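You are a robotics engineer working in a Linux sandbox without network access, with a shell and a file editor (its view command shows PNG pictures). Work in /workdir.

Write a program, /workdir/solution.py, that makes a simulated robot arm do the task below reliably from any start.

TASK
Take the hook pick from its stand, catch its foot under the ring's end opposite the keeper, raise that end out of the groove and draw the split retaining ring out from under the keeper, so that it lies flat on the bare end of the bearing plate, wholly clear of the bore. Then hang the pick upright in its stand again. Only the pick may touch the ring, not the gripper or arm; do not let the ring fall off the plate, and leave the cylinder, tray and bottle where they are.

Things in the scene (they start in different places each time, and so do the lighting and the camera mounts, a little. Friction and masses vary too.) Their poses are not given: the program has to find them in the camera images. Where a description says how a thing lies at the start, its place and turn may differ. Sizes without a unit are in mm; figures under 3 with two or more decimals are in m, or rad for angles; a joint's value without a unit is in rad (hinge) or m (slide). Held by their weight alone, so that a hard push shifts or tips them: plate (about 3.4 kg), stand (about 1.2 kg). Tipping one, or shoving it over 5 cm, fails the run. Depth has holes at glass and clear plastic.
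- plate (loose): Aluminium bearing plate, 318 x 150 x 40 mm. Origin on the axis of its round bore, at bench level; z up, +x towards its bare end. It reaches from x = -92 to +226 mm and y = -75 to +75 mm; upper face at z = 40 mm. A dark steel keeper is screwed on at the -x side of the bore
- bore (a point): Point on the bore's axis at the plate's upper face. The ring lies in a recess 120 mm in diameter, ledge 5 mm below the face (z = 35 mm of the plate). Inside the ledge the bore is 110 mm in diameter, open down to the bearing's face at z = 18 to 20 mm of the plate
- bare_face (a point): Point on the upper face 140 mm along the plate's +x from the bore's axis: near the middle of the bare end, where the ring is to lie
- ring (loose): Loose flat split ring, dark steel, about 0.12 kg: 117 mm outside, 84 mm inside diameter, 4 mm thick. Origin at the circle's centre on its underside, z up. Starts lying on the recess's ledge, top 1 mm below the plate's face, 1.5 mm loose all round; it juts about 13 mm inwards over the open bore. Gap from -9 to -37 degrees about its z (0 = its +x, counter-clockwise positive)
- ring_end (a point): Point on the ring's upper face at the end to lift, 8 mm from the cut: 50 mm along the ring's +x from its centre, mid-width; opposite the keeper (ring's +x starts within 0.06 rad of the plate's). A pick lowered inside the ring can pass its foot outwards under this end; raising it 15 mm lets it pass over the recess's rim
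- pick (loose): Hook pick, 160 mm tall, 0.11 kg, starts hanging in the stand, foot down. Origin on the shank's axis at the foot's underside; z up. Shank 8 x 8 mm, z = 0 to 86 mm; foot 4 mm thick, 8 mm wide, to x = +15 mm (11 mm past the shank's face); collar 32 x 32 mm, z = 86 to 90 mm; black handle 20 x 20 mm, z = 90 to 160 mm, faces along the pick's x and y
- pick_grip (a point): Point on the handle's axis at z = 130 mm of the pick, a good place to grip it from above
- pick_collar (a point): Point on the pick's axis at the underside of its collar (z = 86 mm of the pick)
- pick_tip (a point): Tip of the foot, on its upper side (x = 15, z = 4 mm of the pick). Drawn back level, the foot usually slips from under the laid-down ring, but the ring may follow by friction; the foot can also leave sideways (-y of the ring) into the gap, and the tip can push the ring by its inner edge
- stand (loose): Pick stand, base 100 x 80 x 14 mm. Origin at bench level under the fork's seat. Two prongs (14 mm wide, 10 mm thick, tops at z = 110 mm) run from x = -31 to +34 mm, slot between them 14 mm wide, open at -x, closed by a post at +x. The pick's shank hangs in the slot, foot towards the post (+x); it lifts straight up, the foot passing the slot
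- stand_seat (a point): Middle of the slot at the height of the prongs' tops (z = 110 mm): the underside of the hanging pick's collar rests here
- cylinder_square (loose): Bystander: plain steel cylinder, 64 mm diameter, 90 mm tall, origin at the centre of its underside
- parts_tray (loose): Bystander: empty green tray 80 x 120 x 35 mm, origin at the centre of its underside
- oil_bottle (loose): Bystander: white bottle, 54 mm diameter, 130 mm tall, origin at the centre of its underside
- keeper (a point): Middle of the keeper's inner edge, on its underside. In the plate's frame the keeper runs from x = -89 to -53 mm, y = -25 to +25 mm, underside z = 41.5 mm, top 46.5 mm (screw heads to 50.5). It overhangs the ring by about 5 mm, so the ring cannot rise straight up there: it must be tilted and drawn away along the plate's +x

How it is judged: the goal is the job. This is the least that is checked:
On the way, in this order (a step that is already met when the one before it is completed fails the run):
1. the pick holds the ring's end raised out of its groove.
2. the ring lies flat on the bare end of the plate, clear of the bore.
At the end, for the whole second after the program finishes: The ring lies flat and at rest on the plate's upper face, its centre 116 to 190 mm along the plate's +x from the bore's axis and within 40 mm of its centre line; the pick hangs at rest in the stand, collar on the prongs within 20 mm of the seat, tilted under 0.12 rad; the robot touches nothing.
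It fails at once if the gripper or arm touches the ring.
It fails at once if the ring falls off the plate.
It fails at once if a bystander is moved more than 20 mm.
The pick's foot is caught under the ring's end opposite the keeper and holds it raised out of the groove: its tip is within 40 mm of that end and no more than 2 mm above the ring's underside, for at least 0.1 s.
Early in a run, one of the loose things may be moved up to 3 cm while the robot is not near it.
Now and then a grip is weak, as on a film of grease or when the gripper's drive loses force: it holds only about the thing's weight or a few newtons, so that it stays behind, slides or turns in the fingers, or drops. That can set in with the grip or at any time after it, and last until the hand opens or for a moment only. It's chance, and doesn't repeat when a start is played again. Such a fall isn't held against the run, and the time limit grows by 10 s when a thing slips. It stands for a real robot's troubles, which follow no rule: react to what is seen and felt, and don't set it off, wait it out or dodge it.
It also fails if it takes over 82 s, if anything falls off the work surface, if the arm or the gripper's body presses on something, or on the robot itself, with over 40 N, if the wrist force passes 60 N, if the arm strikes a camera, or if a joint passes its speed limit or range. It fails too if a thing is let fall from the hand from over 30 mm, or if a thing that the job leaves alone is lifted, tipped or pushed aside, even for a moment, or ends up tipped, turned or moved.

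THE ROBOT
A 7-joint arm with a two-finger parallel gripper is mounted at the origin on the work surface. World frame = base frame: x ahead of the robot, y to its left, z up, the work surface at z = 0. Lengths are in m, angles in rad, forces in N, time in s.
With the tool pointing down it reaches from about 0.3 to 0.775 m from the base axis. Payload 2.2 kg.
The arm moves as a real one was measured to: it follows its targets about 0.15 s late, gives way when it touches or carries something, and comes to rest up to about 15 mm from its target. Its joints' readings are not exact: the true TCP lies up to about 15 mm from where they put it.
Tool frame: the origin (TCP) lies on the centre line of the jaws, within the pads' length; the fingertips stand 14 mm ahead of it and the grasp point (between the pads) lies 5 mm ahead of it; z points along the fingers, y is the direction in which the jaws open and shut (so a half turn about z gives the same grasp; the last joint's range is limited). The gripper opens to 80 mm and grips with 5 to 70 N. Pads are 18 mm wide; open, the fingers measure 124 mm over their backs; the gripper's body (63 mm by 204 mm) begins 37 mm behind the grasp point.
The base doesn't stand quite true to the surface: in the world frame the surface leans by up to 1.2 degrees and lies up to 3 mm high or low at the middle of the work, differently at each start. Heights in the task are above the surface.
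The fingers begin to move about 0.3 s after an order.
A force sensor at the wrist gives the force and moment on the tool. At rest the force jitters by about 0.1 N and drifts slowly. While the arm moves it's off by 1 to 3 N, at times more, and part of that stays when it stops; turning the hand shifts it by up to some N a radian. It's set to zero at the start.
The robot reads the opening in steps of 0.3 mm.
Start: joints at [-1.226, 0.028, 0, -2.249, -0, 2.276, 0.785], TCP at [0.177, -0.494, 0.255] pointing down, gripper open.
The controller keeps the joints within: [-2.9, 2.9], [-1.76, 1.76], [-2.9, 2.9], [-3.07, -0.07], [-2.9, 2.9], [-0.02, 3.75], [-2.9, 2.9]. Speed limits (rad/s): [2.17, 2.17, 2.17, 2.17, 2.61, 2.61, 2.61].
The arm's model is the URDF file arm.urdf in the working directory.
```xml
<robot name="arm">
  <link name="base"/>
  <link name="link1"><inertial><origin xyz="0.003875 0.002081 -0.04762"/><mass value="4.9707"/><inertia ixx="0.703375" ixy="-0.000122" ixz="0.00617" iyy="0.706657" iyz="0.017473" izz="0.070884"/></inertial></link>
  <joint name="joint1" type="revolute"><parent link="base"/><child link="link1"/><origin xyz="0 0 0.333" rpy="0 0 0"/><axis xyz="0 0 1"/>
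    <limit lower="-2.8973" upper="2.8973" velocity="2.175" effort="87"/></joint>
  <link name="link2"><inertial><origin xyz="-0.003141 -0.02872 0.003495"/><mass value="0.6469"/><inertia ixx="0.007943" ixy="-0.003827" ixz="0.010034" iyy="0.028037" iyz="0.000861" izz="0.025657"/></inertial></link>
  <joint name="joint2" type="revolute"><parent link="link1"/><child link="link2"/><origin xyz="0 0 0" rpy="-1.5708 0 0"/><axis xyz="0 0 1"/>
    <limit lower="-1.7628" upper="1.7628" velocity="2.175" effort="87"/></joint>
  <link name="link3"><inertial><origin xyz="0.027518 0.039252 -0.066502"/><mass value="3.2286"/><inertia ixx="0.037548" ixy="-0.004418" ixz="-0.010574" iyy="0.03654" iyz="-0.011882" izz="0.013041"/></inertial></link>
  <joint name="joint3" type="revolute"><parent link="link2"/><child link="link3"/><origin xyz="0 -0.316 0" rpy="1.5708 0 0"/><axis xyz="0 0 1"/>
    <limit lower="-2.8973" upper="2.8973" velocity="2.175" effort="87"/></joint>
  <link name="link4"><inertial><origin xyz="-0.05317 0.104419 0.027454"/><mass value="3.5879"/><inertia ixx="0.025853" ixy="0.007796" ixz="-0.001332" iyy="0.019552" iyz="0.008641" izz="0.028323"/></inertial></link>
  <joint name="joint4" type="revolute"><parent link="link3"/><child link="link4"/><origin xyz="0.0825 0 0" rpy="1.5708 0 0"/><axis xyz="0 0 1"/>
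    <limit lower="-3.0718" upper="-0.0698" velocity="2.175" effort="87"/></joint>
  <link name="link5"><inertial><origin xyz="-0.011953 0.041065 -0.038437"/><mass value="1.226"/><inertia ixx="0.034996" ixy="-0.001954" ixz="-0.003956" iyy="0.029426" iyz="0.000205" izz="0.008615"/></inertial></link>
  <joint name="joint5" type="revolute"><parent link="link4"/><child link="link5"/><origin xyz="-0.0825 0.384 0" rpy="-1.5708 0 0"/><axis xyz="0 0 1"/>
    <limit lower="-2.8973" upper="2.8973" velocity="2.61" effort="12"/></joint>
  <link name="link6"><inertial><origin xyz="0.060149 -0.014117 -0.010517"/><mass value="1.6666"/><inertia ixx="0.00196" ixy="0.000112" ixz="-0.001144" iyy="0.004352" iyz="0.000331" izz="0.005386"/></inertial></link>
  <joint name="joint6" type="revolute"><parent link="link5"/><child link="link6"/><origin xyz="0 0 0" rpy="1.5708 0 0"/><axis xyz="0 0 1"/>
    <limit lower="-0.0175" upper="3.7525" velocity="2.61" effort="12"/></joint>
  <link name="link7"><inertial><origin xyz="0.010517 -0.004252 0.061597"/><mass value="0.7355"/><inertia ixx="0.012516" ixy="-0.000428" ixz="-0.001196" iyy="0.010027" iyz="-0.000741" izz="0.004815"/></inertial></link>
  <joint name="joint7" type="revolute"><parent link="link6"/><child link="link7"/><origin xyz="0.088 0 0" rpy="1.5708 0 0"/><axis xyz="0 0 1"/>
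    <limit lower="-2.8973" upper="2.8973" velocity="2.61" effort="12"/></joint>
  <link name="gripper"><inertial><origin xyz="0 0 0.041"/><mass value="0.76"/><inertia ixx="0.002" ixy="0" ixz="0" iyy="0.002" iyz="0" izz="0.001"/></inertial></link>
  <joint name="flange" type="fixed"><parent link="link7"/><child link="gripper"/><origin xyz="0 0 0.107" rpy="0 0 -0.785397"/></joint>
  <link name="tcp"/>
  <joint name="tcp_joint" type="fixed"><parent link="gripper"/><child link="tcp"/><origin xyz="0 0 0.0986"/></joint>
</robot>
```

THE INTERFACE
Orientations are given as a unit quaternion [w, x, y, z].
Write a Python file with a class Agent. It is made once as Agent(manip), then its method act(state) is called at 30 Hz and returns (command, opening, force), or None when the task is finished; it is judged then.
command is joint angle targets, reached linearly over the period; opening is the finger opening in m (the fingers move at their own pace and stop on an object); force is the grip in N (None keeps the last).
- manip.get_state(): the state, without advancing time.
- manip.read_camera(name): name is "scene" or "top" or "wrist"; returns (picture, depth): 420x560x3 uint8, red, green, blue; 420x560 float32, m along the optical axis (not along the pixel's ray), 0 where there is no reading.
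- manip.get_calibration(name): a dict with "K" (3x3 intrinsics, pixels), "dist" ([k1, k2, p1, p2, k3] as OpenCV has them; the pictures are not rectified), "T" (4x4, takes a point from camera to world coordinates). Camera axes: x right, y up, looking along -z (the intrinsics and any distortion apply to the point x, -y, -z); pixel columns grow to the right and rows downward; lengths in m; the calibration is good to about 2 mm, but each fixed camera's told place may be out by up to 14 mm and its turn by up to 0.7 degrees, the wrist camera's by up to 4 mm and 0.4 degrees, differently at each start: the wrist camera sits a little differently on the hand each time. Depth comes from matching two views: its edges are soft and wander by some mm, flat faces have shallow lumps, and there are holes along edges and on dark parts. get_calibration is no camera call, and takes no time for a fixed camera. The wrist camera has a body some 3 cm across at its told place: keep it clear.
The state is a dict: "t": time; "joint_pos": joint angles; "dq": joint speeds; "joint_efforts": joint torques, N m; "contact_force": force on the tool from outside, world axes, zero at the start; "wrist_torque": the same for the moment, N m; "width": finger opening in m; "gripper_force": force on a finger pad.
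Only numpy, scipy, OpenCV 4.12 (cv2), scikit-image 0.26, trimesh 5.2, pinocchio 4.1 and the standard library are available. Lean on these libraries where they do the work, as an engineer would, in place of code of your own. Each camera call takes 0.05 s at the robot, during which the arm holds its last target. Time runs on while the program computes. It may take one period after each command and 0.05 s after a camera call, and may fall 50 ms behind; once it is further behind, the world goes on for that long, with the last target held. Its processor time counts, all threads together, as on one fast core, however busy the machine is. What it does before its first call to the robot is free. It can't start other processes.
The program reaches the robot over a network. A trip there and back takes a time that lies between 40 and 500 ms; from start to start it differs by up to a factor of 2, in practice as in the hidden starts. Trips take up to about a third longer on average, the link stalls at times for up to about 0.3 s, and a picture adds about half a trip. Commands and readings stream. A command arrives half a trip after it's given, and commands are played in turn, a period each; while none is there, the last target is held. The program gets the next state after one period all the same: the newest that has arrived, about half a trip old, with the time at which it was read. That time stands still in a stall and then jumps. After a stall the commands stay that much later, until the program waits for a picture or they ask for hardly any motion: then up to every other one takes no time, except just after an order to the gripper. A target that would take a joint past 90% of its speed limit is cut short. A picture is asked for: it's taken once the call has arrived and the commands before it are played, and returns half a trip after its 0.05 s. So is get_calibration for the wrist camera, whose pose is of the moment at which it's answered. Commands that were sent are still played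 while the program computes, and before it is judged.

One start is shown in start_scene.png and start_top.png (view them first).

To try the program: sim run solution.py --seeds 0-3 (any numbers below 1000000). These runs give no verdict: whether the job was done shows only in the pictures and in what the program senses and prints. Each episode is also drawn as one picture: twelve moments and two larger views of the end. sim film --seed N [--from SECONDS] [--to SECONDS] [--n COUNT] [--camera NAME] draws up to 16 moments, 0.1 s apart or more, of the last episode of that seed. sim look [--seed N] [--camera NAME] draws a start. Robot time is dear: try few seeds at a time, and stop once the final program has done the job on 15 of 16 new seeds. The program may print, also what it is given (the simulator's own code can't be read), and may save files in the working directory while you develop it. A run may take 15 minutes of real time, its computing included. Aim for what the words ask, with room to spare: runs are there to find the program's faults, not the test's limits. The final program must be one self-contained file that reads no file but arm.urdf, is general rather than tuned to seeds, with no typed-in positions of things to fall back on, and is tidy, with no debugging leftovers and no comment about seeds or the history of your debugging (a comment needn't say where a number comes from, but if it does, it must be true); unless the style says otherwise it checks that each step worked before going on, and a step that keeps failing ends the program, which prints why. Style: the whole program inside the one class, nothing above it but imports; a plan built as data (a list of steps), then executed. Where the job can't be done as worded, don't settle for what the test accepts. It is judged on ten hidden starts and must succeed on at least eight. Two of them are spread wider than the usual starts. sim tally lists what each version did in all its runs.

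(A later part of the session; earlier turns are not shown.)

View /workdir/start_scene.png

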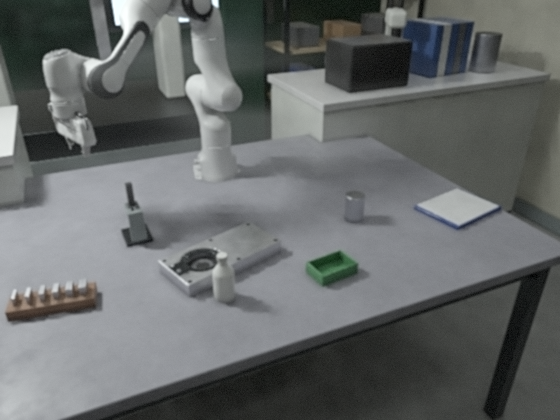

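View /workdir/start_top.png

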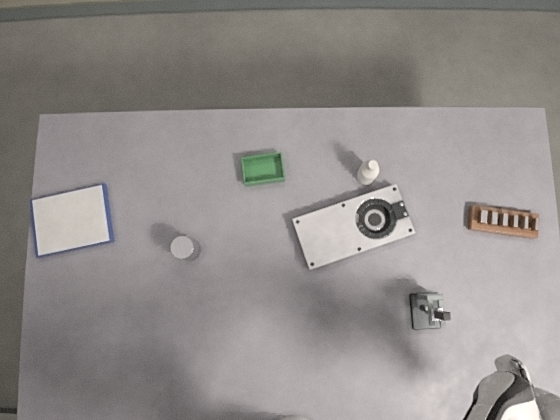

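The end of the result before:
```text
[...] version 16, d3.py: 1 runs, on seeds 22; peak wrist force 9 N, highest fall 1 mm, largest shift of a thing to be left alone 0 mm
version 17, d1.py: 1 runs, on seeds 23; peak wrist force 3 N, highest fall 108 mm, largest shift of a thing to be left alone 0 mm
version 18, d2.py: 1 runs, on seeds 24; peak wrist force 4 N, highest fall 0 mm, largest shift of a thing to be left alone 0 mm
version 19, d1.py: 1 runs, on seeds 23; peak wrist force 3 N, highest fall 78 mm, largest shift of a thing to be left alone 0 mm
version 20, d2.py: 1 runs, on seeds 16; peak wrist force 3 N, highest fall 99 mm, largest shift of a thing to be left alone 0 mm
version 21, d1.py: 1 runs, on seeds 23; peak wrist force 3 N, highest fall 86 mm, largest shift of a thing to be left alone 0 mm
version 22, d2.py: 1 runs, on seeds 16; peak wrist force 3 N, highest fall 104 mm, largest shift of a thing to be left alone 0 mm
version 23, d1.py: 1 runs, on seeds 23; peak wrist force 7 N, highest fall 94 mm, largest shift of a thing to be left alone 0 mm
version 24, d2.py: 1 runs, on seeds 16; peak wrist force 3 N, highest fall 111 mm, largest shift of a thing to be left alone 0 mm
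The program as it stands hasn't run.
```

```bash
cd /workdir && sed -n 308,420p solution.py
```

```bash
cd /workdir && sed -n 700,1030p solution.py
```

```bash
cd /workdir && sed -n 1030,1353p solution.py
```

```text
        else:
            if not self.near_slot():
                reachable = self.posture(self.stand @ self.pose(z=0.125) @ np.linalg.inv(self.work)) is not None
                self.foot_turn, self.foot_passes = 0.0 if reachable else np.pi, True
                yield from self.carry(self.stand @ self.pose(z=0.125, yaw=self.foot_turn))
            entry = self.pose(z=0.119, yaw=self.foot_turn)
        yield from self.line_up(entry, slanted)
        yield from self.seat_pick(entry, slanted)

        self.let_go("hanging")
        yield from self.await_fingers()
        yield from self.move(self.goal() @ self.pose(z=-0.06), 0.1)
        if slanted:
            yield from self.swing(self.stand @ self.pose(z=self.HANGING + 0.2, yaw=self.foot_turn) @ self.down)
        yield from self.settle(0.005)
        pick = self.expect_hanging_pick()
        if self.ring_is == "placed" and np.hypot(*self.local(self.stand, pick[:3, 3])[:2]) > 0.014:
            yield from self.take_pick()
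            raise self.Failed("the pick hung off its seat")

    def renew_grip(self):
        """Stand the pick on its foot where it is, set the hand back in its place on the handle and grip afresh."""
        self.pick_is, self.renewed, self.trimming = "askew", True, False
        foot = np.linalg.inv(self.plate) @ self.here()
        drop = self.headroom() + 0.002
        upright = self.plate @ self.pose(foot[0, 3], foot[1, 3], foot[2, 3] - drop, yaw=self.yaw(foot))
        try:
            yield from self.move(self.pose(z=-drop) @ self.here(), 0.03, limit=7)
            yield from self.move(upright @ self.pose(z=self.GRIP_HEIGHT) @ self.down @ self.work, 0.025, limit=7)
        except self.Failed:
            if not self.holding:
                raise
        yield from self.settle(0.002, 0.6)
        self.work = self.find_held_pick(self.look())
        if self.here()[2, 2] > np.cos(0.06) and self.headroom() < 0.003:
            self.holding, self.opening = False, 0.032
            yield from self.wait(0.2)
            yield from self.close_on(self.here(), "askew")
            self.work = self.find_held_pick(self.look())
        self.inspect()
        if self.work[2, 3] < self.GRIP_HEIGHT + 0.016 and self.work[2, 2] < -np.cos(0.15) and not self.grip_is_weak():
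            self.pick_is = "held"

    def fetch_pick(self):
        """Find a pick that has fallen and take it by its handle, from whichever side there is room."""
        tool = self.goal()
        yield from self.move(self.pose(z=max(0.0, 0.30 - tool[2, 3])) @ tool, 0.15)
        for dx, dy in ((0, 0), (-0.14, 0), (0.14, 0), (0, 0.2), (0, -0.2)):
            spot = self.pose(*self.lost_at[:2], 0.33, yaw=self.yaw(tool)) @ self.pose(0.01 + dx, dy) @ self.down
            if self.solve(spot, self.q) is None:
                continue
            yield from self.travel(spot)
            yield from self.settle(0.01)
            view = self.look()
            if self.in_sight(view, self.stand @ self.pose(z=0.15)):
                self.stand = self.find_stand(view)
                if self.find_hanging_pick(view) is not None:
                    self.pick_is = "hanging"
                    return
            pick = self.find_fallen_pick(view)
            if pick is not None:
                break
        else:
            raise self.Failed("the pick is nowhere in sight")
        self.lost_at = (pick @ self.pose(z=0.08))[:3, 3]
        if self.plate_seen:
            with contextlib.suppress(self.Failed):
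                self.ring = self.find_ring(view)
        obstacles = self.obstacles(view, pick)
        grasp = self.choose_grasp(obstacles, pick, self.HANGING_GRASPS)
        if grasp is None:
            yield from self.shift_pick(view, obstacles, pick)
            raise self.Failed("the pick had to be moved before it can be gripped for hanging")
        view, pick = yield from self.reach_for(pick, grasp)
        pick = pick @ self.pose(yaw=self.find_toe(self.only_strays(view), pick, 0.5))
        yield from self.close_on(pick, "askew")
        self.work = self.find_held_pick(self.look())
        if self.over_plate() and self.work[2, 2] < -0.99 and self.here()[2, 2] > 0.95:
            self.inspect()
            self.pick_is = "held"
            return

        # A foot that lies under the ring is drawn towards the ring's centre before it rises.
        ring = self.plate @ self.ring
        tip = self.local(ring, (pick @ self.pose(self.TIP))[:3, 3])
        if self.plate_seen and 0.034 < np.hypot(*tip[:2]) < 0.062 and tip[2] < 0.002:
            inwards = -0.02 * ring[:3, :2] @ tip[:2] / np.hypot(*tip[:2])
            yield from self.move(self.pose(*inwards[:2], 0.003) @ self.goal(), 0.03)
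        yield from self.move(self.pose(z=0.12) @ self.goal(), 0.09)
        yield from self.settle(0.01)
        self.work = self.find_held_pick(self.look())

    # ------------------------------------------------------------------ parts of steps

    def expect_hanging_pick(self):
        """Look at the stand; gives the pose of the pick in it."""
        view = self.look()
        self.stand = self.find_stand(view)
        pick = self.find_hanging_pick(view)
        if pick is None:
            self.pick_is, self.lost_at = "lost", self.stand[:3, 3]
            raise self.Failed("the pick does not hang in the stand")
        return pick

    def line_up(self, entry, slanted):
        """Look and correct until the pick is at the slot's entry, unless it is in the slot already."""
        for _ in range(4):
            view = self.look()
            self.check_grip(view, tolerate=True)
            self.stand = self.track_stand(view, self.stand, (1, 2), 0.015) if slanted else self.find_stand(view)
            error = np.linalg.inv(self.stand @ entry) @ self.here()
            x, y, z = error[:3, 3]
            if z < -0.009 or (abs(x) < 0.005 and abs(y) < 0.0015 and z < 0.004 and error[2, 2] > 0.999):
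```

```text
        yield from self.move(self.pose(z=max(0.0, self.CARRY - start[2, 3])) @ start, 0.15)
        yield from self.travel(self.pose(z=max(0.0, self.CARRY - goal[2, 3])) @ goal)
        yield from self.move(goal, 0.1)
        yield from self.settle(0.005)

    def swing(self, goal, onwards=()):
        """Reach a pose with the hand turned quite differently, turning it well above everything."""
        start = self.goal()
        extremes = np.array([(0, 0, 0.014), (0, 0.102, -0.032), (0, -0.102, -0.032), (0.087, -0.02, -0.06),
                             self.work[:3, 3]])
        lowest = lambda T: (extremes @ T[2, :3] + T[2, 3]).min()
        tools = [T @ np.linalg.inv(self.work) for T in (start, goal)]
        floor = self.CARRY if self.holding else 0.225  # above the handle of a standing pick
        final = self.posture(tools[1], onwards)
        for extra in (0.0, 0.04, 0.08, 0.14):
            lifts = [self.pose(z=max(0.0, floor + extra - lowest(T))) for T in tools]
            first = self.solve(lifts[0] @ tools[0], self.q)
            last = None if final is None else self.solve(lifts[1] @ tools[1], final)
            if first is None or last is None:
                break
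            if all(lowest(self.forward(q)) > floor - 0.01 for q in np.linspace(first, last, 15)):
                yield from self.move(lifts[0] @ start, 0.15)
                yield from self.glide(last)
                yield from self.move(goal, 0.12)
                return
        raise self.Failed("no way is clear to turn the hand")

    def move(self, goal, speed, limit=None):
        """Move in a straight line. With a limit, stop if the force on the tool changes by more, or the grip fades."""
        start, calm, felt = self.goal(), np.mean(self.forces, axis=0), 0
        way = self.offset(start, goal)
        span = max(np.linalg.norm(way[:3]), 0.12 * np.linalg.norm(way[3:]))
        for u in self.ease(max(span / speed, 2.5 * np.sqrt(span), self.DT)):
            q = self.solve(self.shifted(start, u * way) @ np.linalg.inv(self.work), self.q, 8)
            if q is None:
                raise self.Failed("a pose is out of reach")
            periods = int(np.abs(q - self.q).max() / (self.JOINT_SPEED * self.DT)) + 1
            for self.q in np.linspace(self.q, q, periods + 1)[1:]:
                yield
            if limit and self.pick_is == "held" and self.grip_is_weak():
                self.check_grip(self.look())
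            felt = felt + 1 if limit and np.linalg.norm(self.forces[-1] - calm) > limit else 0
            if felt >= 3:
                self.q = self.q + np.clip(self.state["joint_pos"] - self.q, -0.03, 0.03)
                raise self.Failed("the tool has met something")

    def settle(self, tolerance=0.0015, patience=1.2):
        for _ in range(round(patience / self.DT)):
            yield
            error = self.offset(self.here(), self.goal())
            if np.linalg.norm(error[:3]) < tolerance and np.abs(self.state["dq"]).max() < 0.03:
                return

    def await_fingers(self):
        widths, self.trimming = [], False
        for _ in range(round(2.0 / self.DT)):
            yield
            widths.append(self.state["width"])
            there = widths[-1] > self.opening - 0.002 if self.opening else widths[-1] < 0.023
            if there and len(widths) > 20 and np.ptp(widths[-4:]) < 0.0004:
                break
        self.trimming = True

    # ------------------------------------------------------------------ servo

    def here(self):
        """Measured pose of the frame that is steered."""
        return self.forward(self.state["joint_pos"]) @ self.work

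    def goal(self):
        return self.forward(self.q) @ self.work

    def command(self):
        """Joint targets that make the compliant, sticky arm follow the wanted angles self.q."""
        self.trail.append(self.q)
        past, q = np.array(self.trail)[::-1], self.state["joint_pos"]
        if len(past) > 24 and np.abs(self.state["dq"]).max() > 0.25:
            self.lag += 0.1 * (np.linalg.norm(past[:24] - q, axis=1).argmin() - self.lag)
        if self.trimming and len(past) > 28:
            # Integrate the steered frame's error, the less the faster the arm goes.
            late = round(self.lag)
            wanted = self.forward(past[late])
            error = self.offset(self.here(), wanted @ self.work)
            error = np.sign(error) * np.clip(np.abs(error) - self.DEAD_BAND, 0, self.ERROR_CAP)
            error[:3] -= np.cross(error[3:], wanted[:3, :3] @ self.work[:3, 3])
            pace = np.abs(past[late] - past[late + 3]).max() / (3 * self.DT)
            gain = self.TRIM_GAIN / (1 + (pace / 0.12) ** 2)
            self.trim = np.clip(self.trim + gain * self.DT * self.joint_step(q, error), -0.04, 0.04)
            self.trim *= np.exp(-3 * np.abs(past[0] - past[1]).max())
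        aim = self.q + self.trim
        change, self.aim = aim - self.aim, aim
        self.heading = np.clip(self.heading + change / 0.0006, -1, 1)
        J = self.jacobian(aim, self.flange)
        stiffness = J.T @ np.diag(self.TASK_STIFFNESS) @ J + np.diag(self.JOINT_STIFFNESS)
        damping = J.T @ np.diag(self.TASK_DAMPING) @ J + np.diag(self.JOINT_DAMPING)
        speed = change / self.DT
        speed /= max(1.0, np.abs(speed).max() / 0.5)
        torque = (self.FRICTION * self.heading + J[2] * (self.SAG + self.PICK_WEIGHT * self.holding)
                  + (damping - self.EVEN_LAG * stiffness) @ speed)
        return np.clip(aim + np.linalg.solve(stiffness, torque), self.Q_LOW - 0.05, self.Q_HIGH + 0.05)

    # ------------------------------------------------------------------ geometry

    @staticmethod
    def pose(x=0.0, y=0.0, z=0.0, roll=0.0, pitch=0.0, yaw=0.0):
        T = np.eye(4)
        T[:3, :3] = pin.rpy.rpyToMatrix(float(roll), float(pitch), float(yaw))
        T[:3, 3] = x, y, z
        return T

    @staticmethod
    def yaw(T):
        return np.arctan2(T[1, 0], T[0, 0])

    @staticmethod
    def local(frame, points):
        return (points - frame[:3, 3]) @ frame[:3, :3]

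    @staticmethod
    def world(frame, points):
        return points @ frame[:3, :3].T + frame[:3, 3]

    @staticmethod
    def offset(a, b):
        """Shift and turn that take pose a to pose b, in the axes they are given in."""
        return np.r_[b[:3, 3] - a[:3, 3], pin.log3(b[:3, :3] @ a[:3, :3].T)]

    @staticmethod
    def shifted(T, twist):
        out = T.copy()
        out[:3, 3] += twist[:3]
        out[:3, :3] = pin.exp3(np.asarray(twist[3:], float)) @ T[:3, :3]
        return out

    @staticmethod
    def thin(points, count):
        return points[np.linspace(0, len(points) - 1, min(count, len(points))).astype(int)]

    @staticmethod
    def outside(boxes, points):
        """How far points lie outside the box around a body, along the worst axis."""
        return np.maximum(boxes[:, 0].min(0) - points, points - boxes[:, 1].max(0)).max(-1)

    @staticmethod
    def distance(boxes, points):
        """Signed distance of points from a body made of boxes, and its gradient."""
        arm = points[:, None] - boxes.mean(1)
        beyond = np.abs(arm) - (boxes[:, 1] - boxes[:, 0]) / 2
        outside = np.maximum(beyond, 0)
        each = np.sqrt((outside ** 2).sum(2)) + np.minimum(beyond.max(2), 0)
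        nearest = np.arange(len(points)), each.argmin(1)
        d, beyond = each[nearest], beyond[nearest]
        slope = np.where(d[:, None] > 0, outside[nearest] / np.maximum(d, 1e-9)[:, None],
                         np.eye(3)[beyond.argmax(1)])
        return d, slope * np.sign(arm[nearest])

    def forward(self, q):
        pin.framesForwardKinematics(self.model, self.data, np.asarray(q))
        return self.data.oMf[self.tcp].homogeneous

    def jacobian(self, q, frame):
        return pin.computeFrameJacobian(self.model, self.data, np.asarray(q), frame, pin.LOCAL_WORLD_ALIGNED)

    def joint_step(self, q, twist):
        """Joint change for a small motion of the TCP, sparing the elbow's swing."""
        J = self.jacobian(q, self.tcp) * self.JOINT_SHARE
        return self.JOINT_SHARE * (J.T @ np.linalg.solve(J @ J.T + 1e-5 * np.eye(6), twist))

    def solve(self, tool, q, rounds=40):
        """Joint angles near q that put the TCP at a pose; None if there are none."""
        for _ in range(rounds):
            error = self.offset(self.forward(q), tool)
            if np.linalg.norm(error) < 2e-5:
                return q
            step = self.joint_step(q, error)
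            q = np.clip(q + step / max(1.0, np.abs(step).max() / 0.4), self.Q_LOW, self.Q_HIGH)
        return q if np.linalg.norm(self.offset(self.forward(q), tool)) < 2e-3 else None

    def room(self, q):
        return np.minimum(q - self.Q_LOW, self.Q_HIGH - q).min()

    def strain(self, q):
        """Cost of a posture: twisted, far from the present one, near a limit or near a straight wrist."""
        return (abs(q[2]) + 0.5 * abs(q[4]) + 0.2 * np.abs(q - self.q).max() + 10 * max(0, 0.2 - self.room(q))
                + 3 * max(0, 0.3 - abs(np.sin(q[5]))))

    def posture(self, tool, onwards=(), stretch=0.9):
        """The least strained joint angles for a TCP pose from which the further poses follow easily, or None."""
        def leads_on(q):
            further = [self.solve(T, q, 15) for T in onwards]
            return all(p is not None and self.room(p) > 0.08 and np.abs(p - q).max() < stretch for p in further)

        bearing = np.arctan2(tool[1, 3], tool[0, 3])
        twist = (np.pi / 4 + bearing - self.yaw(tool) + np.pi) % (2 * np.pi) - np.pi
        seeds = [(bearing, 0.3, 0, -2.1, 0, 2.4, np.clip(twist, -2.6, 2.6))]
        if tool[2, 2] > -0.95:
            seeds += [(bearing - swing, 0.5, swing, -2.0, roll, 2.2, last)
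                      for swing, roll in ((0.4, -1), (-0.4, 1), (0, 0)) for last in (-2, 0, 2)]
        found = [q for q in (self.solve(tool, np.array(seed, float), 25) for seed in seeds) if q is not None]
        return next(filter(leads_on, sorted(found, key=self.strain)), None)

    # ------------------------------------------------------------------ pictures

    def look(self, name="wrist"):
        picture, depth = self.manip.read_camera(name)
        self.state = self.manip.get_state()
        tool = self.forward(self.state["joint_pos"])
        if name not in self.calibration:
            self.calibration[name] = self.manip.get_calibration(name)
        if name != "wrist":
            return self.view(name, picture, depth, self.calibration[name]["T"], tool)
        if self.mount is None:
            self.mount = np.linalg.inv(self.forward(self.manip.get_state()["joint_pos"])) @ self.calibration[name]["T"]
            self.mount[1, 3] -= self.finger_middle(self.view(name, picture, depth, self.mount, np.eye(4)))
        return self.view(name, picture, depth, tool @ self.mount, tool)

    def view(self, name, picture, depth, camera, tool):
        """A picture with a world point for each pixel."""
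        K, dist = self.calibration[name]["K"], self.calibration[name]["dist"]
        if name not in self.rays:
            pixels = np.mgrid[:depth.shape[1], :depth.shape[0]].T.astype(float)
            x, y = cv2.undistortPoints(pixels.reshape(-1, 1, 2), K, dist)[:, 0].T
            self.rays[name] = np.c_[x, -y, -np.ones(len(x))].reshape(*depth.shape, 3).astype(np.float32)
        return types.SimpleNamespace(
            points=cv2.transform(self.rays[name] * depth[..., None], camera[:3]), valid=depth > 0,
            grey=cv2.cvtColor(picture, cv2.COLOR_RGB2GRAY).astype(np.float32), depth=cv2.medianBlur(depth, 5),
            camera=camera, tool=tool, K=K, dist=dist)

    def finger_middle(self, view):
        """Where the camera sees the middle between the open fingertips along the tool's y: its error."""
        x, y, z = view.points[view.valid].T
        tips = (x > 0) & (x < 0.016) & (z > -0.002) & (z < 0.006)
        left, right = y[tips & (y < -0.012) & (y > -0.05)], y[tips & (y > 0.012) & (y < 0.05)]
        if min(len(left), len(right)) < 50:
            return 0.0
        return np.clip((np.median(left) + np.median(right)) / 2, -0.005, 0.005)

    def sample(self, view, points):
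        """Brightness at the pixels of world points, and how far behind the points the surface seen there lies.

        The latter is NaN where there is no depth and far below zero outside the picture.
        """
        p = self.local(view.camera, points.reshape(-1, 3))
        x, y = p[:, 0] / -p[:, 2], p[:, 1] / p[:, 2]
        stretch = 1 + view.dist[0] * (x * x + y * y) + view.dist[1] * (x * x + y * y) ** 2
        at = [view.K[1, 1] * y * stretch + view.K[1, 2], view.K[0, 0] * x * stretch + view.K[0, 2]]
        grey = ndimage.map_coordinates(view.grey, at, order=1, mode="nearest")
        depth = ndimage.map_coordinates(view.depth, at, order=0, cval=-1)
        behind = np.where(depth == 0, np.nan, depth + p[:, 2])
        return grey.reshape(points.shape[:-1]), behind.reshape(points.shape[:-1])

    def in_sight(self, view, frame):
        around = frame[:3, 3] + 0.04 * np.vstack([np.eye(3), -np.eye(3)])
        return not np.any(self.sample(view, around)[1] < -0.1)

    def scenery_mask(self, view):
        """Which of every second pixel have a depth and are on neither the hand nor the pick it holds."""
        points = view.points[::2, ::2]
        p = self.local(view.tool, points)
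        keep = view.valid[::2, ::2] & ((p[..., 2] > 0.02) | (np.abs(p[..., 0]) > 0.02))
        if self.holding:
            p = self.local(view.tool @ self.work, points)
            near = self.outside(self.PICK, p) < 0.004
            keep[near] &= self.distance(self.PICK, p[near])[0] > 0.004
        return keep

    def scenery(self, view):
        return view.points[::2, ::2][self.scenery_mask(view)]

    def level(self, points, bands, start=50):
        """Frame of the nearly level plane that most points lie on, sought from a percentile of their heights."""
        if len(points) < 150:
            raise self.Failed("too little of a flat face is in sight")
        points = self.thin(points, 4000)
        A = np.c_[points[:, :2], np.ones(len(points))]
        plane = np.array([0, 0, np.percentile(points[:, 2], start)])
        for band in bands:
            near = np.abs(points[:, 2] - A @ plane) < band
            plane = np.linalg.lstsq(A[near], points[near, 2], rcond=None)[0]
        return self.pose(z=plane[2], roll=np.arctan(plane[1]), pitch=-np.arctan(plane[0]))

    def bench(self, view):
        points = view.points[::4, ::4][view.valid[::4, ::4]]
        return self.level(points[np.abs(points[:, 2]) < 0.03], (0.015, 0.008, 0.005, 0.003))

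    def set_on(self, plane, frame):
        """A frame moved onto a plane, keeping its place and turn."""
        on = np.linalg.inv(plane) @ frame
        return plane @ self.pose(*on[:2, 3], yaw=self.yaw(on))

    def fit(self, boxes, frame, points, free, scales=(0.006, 0.003, 0.0015, 0.001)):
        """Move a body along the free axes of its frame onto the points; also gives the share that lie on it."""
        free = list(free)
        damping = np.diag(np.array([0.5] * 3 + [2e-4] * 3)[free])
        for scale in np.repeat(scales, 4):
            p = self.local(frame, points)
            d, slope = self.distance(boxes, p)
            J = np.c_[slope, np.cross(p, slope)][:, free]
            weight = (np.abs(d) < 5 * scale) / (1 + (d / scale) ** 2)
            step = np.zeros(6)
            step[free] = np.linalg.solve((J.T * weight) @ J + damping, J.T @ (weight * d))
            frame = frame @ self.shifted(np.eye(4), step)
        on = np.abs(self.distance(boxes, self.local(frame, points))[0]) < 0.002
        return frame, on.sum() / max(len(on), 1)

    def exposed(self, view, boxes, frame, points):
        """Which of a body's own points it does not hide itself, and the directions from them to the camera."""
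        ray = self.local(frame, view.camera[:3, 3]) - points
        ray /= np.linalg.norm(ray, axis=1)[:, None]
        hits = (boxes - points[:, None, None]) / (ray[:, None, None] + 1e-12)
        enter, leave = hits.min(2).max(2), hits.max(2).min(2)
        return ~(leave > np.maximum(enter, 0) + 0.0005).any(1), ray

    def sharpen(self, view, boxes, frame, points, free):
        """Refine a body's pose on the picture's edges, which are truer than the depth's."""
        edge, along = [], []
        for (k, box), (axis, a, b) in itertools.product(enumerate(boxes), np.ndindex(3, 2, 2)):
            span = np.arange(box[0, axis] + 0.001, box[1, axis] - 0.0005, 0.002)
            line = np.empty((len(span), 3))
            line[:, axis], line[:, axis - 1], line[:, axis - 2] = span, box[a, axis - 1], box[b, axis - 2]
            line = line[self.distance(np.delete(boxes, k, 0), line)[0] > 0.0003]
            edge.append(line)
            along.append(np.tile(np.eye(3)[axis], (len(line), 1)))
        edge = np.vstack(edge)
        keep, ray = self.exposed(view, boxes, frame, edge)
        across = np.cross(ray, np.vstack(along))
        length = np.linalg.norm(across, axis=1)
        keep &= (length > 0.1) & ~(self.sample(view, self.world(frame, edge))[1] < -0.009)
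        edge, across, trust = edge[keep], across[keep] / length[keep, None], np.minimum(2 * length[keep] ** 2, 1)

        free = list(free)
```

```text
        free = list(free)
        damping = np.diag(np.array([0.1] * 3 + [1e-4] * 3)[free])
        for spread in (0.003, 0.002, 0.0015, 0.001):
            steps = np.linspace(-spread, spread, 25)
            grey = self.sample(view, self.world(frame, edge[:, None] + across[:, None] * steps[:, None]))[0]
            rise = np.abs(np.gradient(np.log(grey + 20), steps, axis=1)) * (1 - 0.6 * (steps / spread) ** 2)
            p = self.local(frame, points)
            d, slope = self.distance(boxes, p)
            J = np.vstack([np.c_[across, np.cross(edge, across)], np.c_[slope, np.cross(p, slope)]])[:, free]
            misfit = np.r_[steps[rise.argmax(1)], d]
            prior = np.r_[trust * np.clip(rise.max(1) / 150, 0, 1) ** 2, np.full(len(d), 60 / max(len(d), 60))]
            step = np.zeros(6)
            for _ in range(3):
                weight = prior / (1 + ((misfit - J @ step[free]) / (spread / 2.5)) ** 2)
                step[free] = np.linalg.solve((J.T * weight) @ J + damping, J.T @ (weight * misfit))
            frame = frame @ self.shifted(np.eye(4), step)
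        return frame

    def evidence(self, view, boxes, frame):
        """Of the body's faces that the camera should see: how much the depth confirms, refutes, and all."""
        points, normals = [], []
        for box, (axis, side) in itertools.product(boxes, np.ndindex(3, 2)):
            spans = [np.arange(low + 0.0015, high - 0.001, 0.0025) for low, high in box.T]
            spans[axis] = [box[side, axis]]
            points.append(np.stack(np.meshgrid(*spans), -1).reshape(-1, 3))
            normals.append(np.tile(np.eye(3)[axis] * (2 * side - 1), (len(points[-1]), 1)))
        points = np.vstack(points)
        keep, ray = self.exposed(view, boxes, frame, points)
        facing = (ray * np.vstack(normals)).sum(1)
        area = np.maximum(facing, 0) * keep
        behind = self.sample(view, self.world(frame, points))[1] * np.maximum(facing, 0.4)
        return area @ (np.abs(behind) < 0.003), area @ (behind > 0.003), area @ (behind > -0.3)

    @staticmethod
    def blobs(mask, least):
        """The connected parts of a mask that have enough pixels, largest first."""
        labels, _ = ndimage.label(mask)
        sizes = np.bincount(labels.ravel())[1:]
        return [labels == k + 1 for k in np.argsort(-sizes) if sizes[k] >= least]

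    # ------------------------------------------------------------------ finding the plate and the ring

    def find_from_above(self, view):
        """Rough poses of the plate and the stand, and the points of all that stands on the bench."""
        bench = self.bench(view)
        p = self.local(bench, view.points)
        height, reach = p[..., 2], np.hypot(p[..., 0], p[..., 1])
        arm = ndimage.binary_dilation(view.valid & (height > 0.21), iterations=4)
        area = view.valid & (p[..., 0] > 0.1) & (reach > 0.25) & (reach < 0.92) & ~arm

        plates = []
        slab = ndimage.binary_closing(area & (np.abs(height - self.FACE) < 0.011))
        for blob in self.blobs(ndimage.binary_opening(slab, iterations=2), 1500):
            blob &= area & (np.abs(height - self.FACE) < 0.011)
            (x, y), size, angle = cv2.minAreaRect(p[blob][:, :2].astype(np.float32))
            frame = self.pose(x, y, yaw=np.radians(angle) + np.pi / 2 * (size[0] < size[1]))
            q = self.local(frame, p)
            ends = [view.grey[area & (np.hypot(q[..., 0] - x, q[..., 1]) < 0.055)].mean() for x in (-0.067, 0.067)]
            frame = frame @ self.pose(yaw=np.pi * (ends[1] < ends[0])) @ self.pose(-self.PLATE[0, :, 0].mean())
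            plates.append((np.abs(np.sort(size) - (0.150, 0.318)).sum(), frame))
        misfit, plate = min(plates, key=lambda c: c[0], default=(1, None))
        if misfit > 0.1:
            raise self.Failed("the plate is not in sight")

        # The stand is the tall thing with a dark base and a handle on top.
        dark = view.grey < 0.7 * np.median(view.grey[area])
        tall, stands = area & (height > 0.097), []
        for blob in self.blobs(ndimage.binary_closing(tall, iterations=2), 20):
            middle = np.median(p[blob & tall][:, :2], axis=0)
            around = area & (np.hypot(p[..., 0] - middle[0], p[..., 1] - middle[1]) < 0.06)
            base = np.sum(around & dark & (height > 0.008) & (height < 0.022))
            stands.append((base + 5 * np.sum(blob & tall & (height > 0.145)) + 2 * np.sum(blob & dark), middle))
        if not stands:
            raise self.Failed("the stand is not in sight")
        stand = self.pose(*max(stands, key=lambda c: c[0])[1])  # its turn is left to the wrist camera

        # The base frame's own z = 0 is nearer the truth than the height this camera gives the bench.
        clutter = view.points[area & (height > 0.02)]
        clutter[:, 2] = height[area & (height > 0.02)]
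        return self.set_on(np.eye(4), bench @ plate), self.set_on(np.eye(4), bench @ stand), clutter

    def level_plate(self, view):
        """The plate's pose with its height and lean taken from the face as it is seen now."""
        p = self.local(self.plate, self.scenery(view))
        on = (self.outside(self.PLATE[..., :2], p[:, :2]) < -0.004) & (np.hypot(p[:, 0], p[:, 1]) > 0.066)
        on &= np.abs(p[:, 2] - self.FACE) < (0.008 if self.plate_seen else 0.025)
        face = self.level(p[on], (0.0025 if self.plate_seen else 0.008, 0.002, 0.0015, 0.0015), start=35)
        return self.plate @ self.set_on(face, self.pose(z=self.FACE)) @ self.pose(z=-self.FACE)

    def trace_circle(self, view, frame, radius, spread):
        """Centre, in the frame's xy plane, of a dark disc on a bright face; the origin if its edge is unclear."""
        angles = np.linspace(0, 2 * np.pi, 120, endpoint=False)
        rays = np.c_[np.cos(angles), np.sin(angles), 0 * angles]
        radii = radius + np.arange(-spread, spread, 0.00025)
        grey, behind = self.sample(view, self.world(frame, rays[:, None] * radii[:, None]))
        rise = ndimage.gaussian_filter1d(grey, 2, axis=1, order=1)
        good = ~(behind < -0.009).any(1) & (rise.max(1) > 0.4 * np.percentile(rise.max(1), 75))
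        if good.sum() < 20:
            return np.zeros(2)
        edge = rays[good, :2] * radii[rise.argmax(1)[good], None]
        circle = optimize.least_squares(lambda c: np.linalg.norm(edge - c, axis=1) - radius, (0, 0),
                                        loss="cauchy", f_scale=0.0006)
        return circle.x if np.sum(np.abs(circle.fun) < 0.0015) >= 30 else np.zeros(2)

    def find_plate(self, view):
        """The plate's pose from a wrist picture that shows its bore with the ring in it."""
        plate, top = self.level_plate(view), self.pose(z=self.FACE)

        # Find the ring's opening in the depth, then the rim of the recess in the picture.
        cell, half = 0.002, 68
        grid = np.mgrid[-half:half + 1, -half:half + 1, 0:1].transpose(1, 2, 3, 0)[:, :, 0] * cell
        behind = self.sample(view, self.world(plate @ top, grid))[1]
        hollow, flush = (behind > 0.01) & (behind < 0.032), np.abs(behind) < 0.005
        radius = np.hypot(*np.mgrid[-25:26, -25:26]) * cell
        kernel = np.select([radius < 0.034, radius < self.RING_INNER, radius < 0.05], [0.3, 1, -1]).astype(np.float32)
        score = cv2.filter2D(hollow.astype(np.float32) - flush, -1, kernel, borderType=cv2.BORDER_CONSTANT)
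        if score.max() < 0.3 * np.abs(kernel).sum():
            raise self.Failed("the bore is not recognised")
        plate = plate @ self.pose(*((np.array(np.unravel_index(score.argmax(), score.shape)) - half) * cell))
        for spread in (0.005, 0.003):
            plate = plate @ self.pose(*self.trace_circle(view, plate @ top, self.RECESS, spread))

        # Turn the outline about the bore until it covers the face.
        p = self.local(plate, self.scenery(view))
        p = self.thin(p[(np.abs(p[:, 2] - self.FACE) < 0.002) & (np.hypot(p[:, 0], p[:, 1]) > 0.08)], 4000)
        turns = np.arange(-0.3, 0.3, 0.004)
        across = np.abs(np.outer(np.cos(turns), p[:, 1]) - np.outer(np.sin(turns), p[:, 0]))
        spill = (np.clip(across - 0.072, 0, 0.008) ** 2).sum(1)
        return plate @ self.pose(yaw=turns[spill.argmin()])

    def find_ring(self, view):
        """The ring's pose in the plate's frame, wherever on the plate it is."""
        p = self.local(self.plate, self.scenery(view))
        p = p[(self.outside(self.PLATE[..., :2], p[:, :2]) < 0.02) & (self.outside(self.KEEPER, p) > 0.003)
              & (p[:, 2] < 0.068)]
        radius = np.hypot(p[:, 0], p[:, 1])
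        steel = p[:, 2] > np.select([radius < 0.053, radius < 0.058], [0.030, 0.0375], self.FACE + 0.002)
        bare = ~steel & ((radius < 0.053) | (radius > 0.062))

        # Try every place for the annulus: points above what lies beneath count for it, the others against it.
        cell, corner = 0.002, np.array([-0.12, -0.14])
        at = np.round((p[:, :2] - corner) / cell).astype(int)
        votes = np.zeros((200, 141), np.float32)
        for which, vote in ((bare, -0.5), (steel, 1)):
            votes[at[which, 0], at[which, 1]] = vote
        around = np.hypot(*np.mgrid[-30:31, -30:31]) * cell
        band = ((around > self.RING_INNER) & (around < self.RING_OUTER)).astype(np.float32)
        score = cv2.filter2D(votes, -1, band, borderType=cv2.BORDER_CONSTANT)
        if score.max() < 0.15 * band.sum():
            raise self.Failed("the ring is not in sight")
        centre = corner + cell * np.array(np.unravel_index(score.argmax(), score.shape))
        spread = np.linalg.norm(p[:, :2] - centre, axis=1)
        plane = self.level(p[steel & (spread > 0.045) & (spread < 0.056)], (0.02, 0.006, 0.003, 0.002, 0.0015))
        top = self.set_on(plane, self.pose(*centre, self.FACE + self.RING_THICK))
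        if np.hypot(*centre) < 0.005 and top[2, 3] < self.FACE + 0.001:
            top = self.set_on(plane, self.pose(z=self.FACE))
        else:
            top = top @ self.pose(*self.trace_circle(view, self.plate @ top, self.RING_OUTER, 0.003))

        # The gap is where the camera sees through the middle of the band.
        angles = np.radians(np.arange(-180, 180))
        middle = np.c_[np.cos(angles), np.sin(angles), 0 * angles] * np.array([0.047, 0.050, 0.053])[:, None, None]
        behind = self.sample(view, self.world(self.plate @ top, middle))[1]
        missing = ndimage.uniform_filter1d((behind > 0.002).mean(0), 27, mode="wrap")
        turn = angles[missing.argmax()] - self.GAP_MIDDLE if missing.max() > 0.45 else self.yaw(self.ring)
        return top @ self.pose(z=-self.RING_THICK, yaw=turn)

    # ------------------------------------------------------------------ finding the stand and the pick

    def find_stand(self, view):
        """The stand's pose from a wrist picture taken from above; it may have moved and turned."""
        near = self.set_on(self.bench(view), self.stand)
        p = self.local(near, self.scenery(view))
        fork = p[(np.hypot(p[:, 0], p[:, 1]) < 0.11) & (np.abs(p[:, 2] - 0.110) < 0.002)]
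        if len(fork) < 60:
            raise self.Failed("the stand's fork is not in sight")

        # Try every turn and place: fork points count for it, the bench seen through the fork against it.
        eye, low = self.local(near, view.camera[:3, 3]), p[p[:, 2] < 0.03]
        through = eye + (low - eye) * ((eye[2] - 0.110) / (eye[2] - low[:, 2]))[:, None]
        cell, half = 0.002, 60
        votes = np.zeros((2 * half + 1, 2 * half + 1), np.float32)
        for cloud, vote in ((through, -1), (fork, 1)):
            at = np.round(cloud[:, :2] / cell).astype(int) + half
            at = at[((at >= 0) & (at <= 2 * half)).all(1)]
            votes[at[:, 0], at[:, 1]] = vote
        grid = np.mgrid[-29:30, -29:30].reshape(2, -1).T * cell
        inside = self.distance(self.STAND, np.c_[grid, np.full(len(grid), 0.105)])[0] < 1e-6
        shape = inside.reshape(59, 59).astype(np.float32)
        best = []
        for degrees in range(0, 360, 8):
            kernel = cv2.warpAffine(shape, cv2.getRotationMatrix2D((29, 29), degrees, 1), (59, 59))
            score = cv2.filter2D(votes, -1, kernel, borderType=cv2.BORDER_CONSTANT)
            best.append((score.max(), degrees, np.unravel_index(score.argmax(), score.shape)))
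        _, degrees, at = max(best)
        stand = near @ self.pose(*((np.array(at) - half) * cell), yaw=np.radians(degrees))
        return self.track_stand(view, stand, (0, 1, 2, 5), 0.006)

    def track_stand(self, view, stand, free, slack):
        """The stand's pose, given one that is out along the free axes by no more than the slack."""
        points = self.scenery(view)
        p = self.local(stand, points)
        mine = (p[:, 2] > 0.03) & (p[:, 2] < 0.106 + slack) & (self.outside(self.STAND, p) < slack)
        points = self.thin(points[mine], 1000)
        stand, support = self.fit(self.STAND, stand, points, free, (slack / 2, slack / 4, 0.0015))
        if support < 0.6 or len(points) < 100:
            raise self.Failed("the stand's shape is not recognised")
        return self.sharpen(view, self.STAND, stand, points, free)

    def find_hanging_pick(self, view):
        """The pose of the pick if it hangs in the stand, else None."""
        points = self.scenery(view)
        p = self.local(self.stand, points)
        handle = (np.abs(p[:, 0]) < 0.045) & (np.abs(p[:, 1]) < 0.03) & (p[:, 2] > 0.118) & (p[:, 2] < 0.195)
        if handle.sum() < 60:
            return None
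        middle = np.percentile(p[handle, :2], (10, 90), axis=0).mean(0)
        points = self.thin(points[handle], 600)
        pick, support = self.fit(self.PICK, self.stand @ self.pose(*middle, self.HANGING, yaw=self.foot_turn),
                                 points, (0, 1, 2, 5))
        if support < 0.7 or abs(self.local(self.stand, pick[:3, 3])[2] - self.HANGING) > 0.004:
            return None
        return self.sharpen(view, self.PICK[:2], pick, points, (0, 1, 2, 5))

    def find_held_pick(self, view):
        """The pose of the pick in the tool frame. Between the pads it can only slide and turn about their axis."""
        points = view.points[::2, ::2][view.valid[::2, ::2]]
        p = self.local(view.tool, points)
        points = points[(np.abs(p[:, 1]) < np.where(p[:, 2] < 0.018, 0.007, 0.018)) & (np.linalg.norm(p, axis=1) < 0.115)]
        points = points[self.distance(self.STAND, self.local(self.stand, points))[0] > 0.002]
        free = (0, 1, 2, 3 + np.abs(self.work[1, :2]).argmax())
        body = self.PICK[:3].copy()
        body[2, 0, 2] = 0.012  # the foot and what lies on it are left out

        def refine(work):
            pick = view.tool @ work
            mine = self.thin(points[self.distance(body, self.local(pick, points))[0] < 0.007], 800)
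            pick = self.sharpen(view, body, self.fit(body, pick, mine, free, (0.003, 0.0015))[0], mine, free)
            confirmed, refuted, whole = self.evidence(view, self.PICK[:2], pick)
            return (confirmed - refuted) / max(whole, 1), np.linalg.inv(view.tool) @ pick

        score, work = refine(self.work)
        if score < 0.75:
            cloud = self.local(view.tool, self.thin(points, 150))
            trials = [self.pose(x, pitch=turn) @ self.work @ self.pose(z=-slide) for turn, slide, x in
                      itertools.product(np.arange(-1.2, 1.21, 0.1), np.arange(-0.03, 0.045, 0.005), (-0.006, 0, 0.006))]
            d = self.distance(body, np.vstack([self.local(T, cloud) for T in trials]))[0].reshape(len(trials), -1)
            ranks = np.argsort(np.minimum(np.abs(d), 0.005).sum(1))
            work = max([(score, work)] + [refine(trials[k]) for k in ranks[:3]], key=lambda c: c[0])[1]
            score, work = refine(work)
        if score < 0.35:
            self.pick_is = "askew"
            if self.state["gripper_force"] < 0.2:
                self.lose_pick()
            raise self.Failed("the pick is not recognised in the fingers")
        return work

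    def strays(self, view):
        """Which of every second pixel lie on something other than the hand, the bench, the plate and the stand."""
        points = view.points[::2, ::2]
        bench = self.bench(view)
        plate = self.local(self.set_on(bench, self.plate), points)
        stand = self.local(self.set_on(bench, self.stand), points)
        keep = self.scenery_mask(view) & (plate[..., 2] > 0.005) & (self.outside(self.STAND_BASE, stand) > 0.004)
        in_bore = (np.hypot(plate[..., 0], plate[..., 1]) < 0.034) & (plate[..., 2] > self.BEARING + 0.007)
        keep &= ((self.outside(self.PLATE, plate) > 0.006) | in_bore) & (self.outside(self.KEEPER, plate) > 0.004)
        keep[keep] = self.distance(self.STAND, stand[keep])[0] > 0.005
        return keep

    def only_strays(self, view):
        """The picture with the known things taken out of its depth."""
        known = (self.scenery_mask(view) & ~self.strays(view)).repeat(2, 0).repeat(2, 1)
        rest = copy.copy(view)
        rest.depth = np.where(known, np.float32(9), view.depth)
        return rest

    def refit_pick(self, view, pick):
        """The pose of a pick that lies about, given one that is out by no more than a centimetre."""
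        points = view.points[::2, ::2][self.strays(view)]
        points = self.thin(points[self.distance(self.PICK, self.local(pick, points))[0] < 0.014], 600)
        pick, support = self.fit(self.PICK[:3], pick, points, range(6))
        if support < 0.5:
            raise self.Failed("what lies there does not have the pick's shape")
        pick = self.sharpen(view, self.PICK[:3], pick, points, range(6))
        # Its roll is hard to see, but a lying pick rests on a flat of its collar.
        roll = (np.arctan2(pick[2, 1], pick[2, 0]) + np.pi / 4) % (np.pi / 2) - np.pi / 4
        return pick @ self.pose(yaw=roll) if abs(pick[2, 2]) < 0.7 else pick

    def find_fallen_pick(self, view):
        """The pose of the pick wherever it lies or stands, found by its dark handle; None if it is not in sight."""
        points, grey, stray = view.points[::2, ::2], view.grey[::2, ::2], self.strays(view)
        dim = 0.85 * np.median(grey)
        rest, bench = self.only_strays(view), self.bench(view)
        score, best = 0, None
        for blob in self.blobs(ndimage.binary_opening(stray & (grey < dim)), 60)[:5]:
            middle = points[blob].mean(0)
            axis = np.linalg.svd(points[blob] - middle, full_matrices=False)[2][0]
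            if not 0.02 < np.ptp(points[blob] @ axis) < 0.18 or score > 0.6:
                continue
            for z in (axis, -axis):
                x = view.camera[:3, 3] - middle if abs(z[2]) > 0.8 else np.array([0, 0, 1.0])
                x = x - z * (x @ z)
                x /= np.linalg.norm(x)
                pick = np.eye(4)
                pick[:3] = np.c_[x, np.cross(z, x), z, middle - 0.009 * x - 0.122 * z]
                near = self.distance(self.PICK, self.local(pick, points[stray]))[0] < 0.025
                mine = self.thin(points[stray][near], 300)
                pick = self.fit(self.PICK[:3], pick, mine, range(6))[0]
                pick = self.sharpen(view, self.PICK[:3], pick, mine, range(6))
                foot, handle = self.world(pick, np.array([(0, 0, 0), (0, 0, 0.125)]))
                if -0.008 < self.local(bench, foot)[2] < 0.125 and self.sample(view, handle)[0] < dim:
                    confirmed, refuted, whole = self.evidence(rest, self.PICK[:3], pick)
                    score, best = max((score, best), ((confirmed - 0.7 * refuted) / max(whole, 150), pick),
                                      key=lambda c: c[0])
        return self.refit_pick(view, best) if score > 0.35 else None

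    def find_toe(self, view, pick, need):
        """The turn about the pick's axis that brings its foot to where enough of it is seen, or else to where it is hidden."""
        toe = np.array([[(0.005, -0.004, 0), (self.TIP, 0.004, 0.004)]])
        turns = list(np.array([0, 1, -1, 2]) * np.pi / 2)
        turns.sort(key=lambda turn: (pick @ self.pose(yaw=turn))[2, 0] < 0.5)  # if in doubt: upwards, or as it is
        confirmed, refuted, whole = np.transpose([self.evidence(view, toe, pick @ self.pose(yaw=turn)) for turn in turns])
        share = confirmed / np.maximum(whole, 3)
        return turns[share.argmax() if share.max() > need else np.round(confirmed + refuted).argmin()]
```

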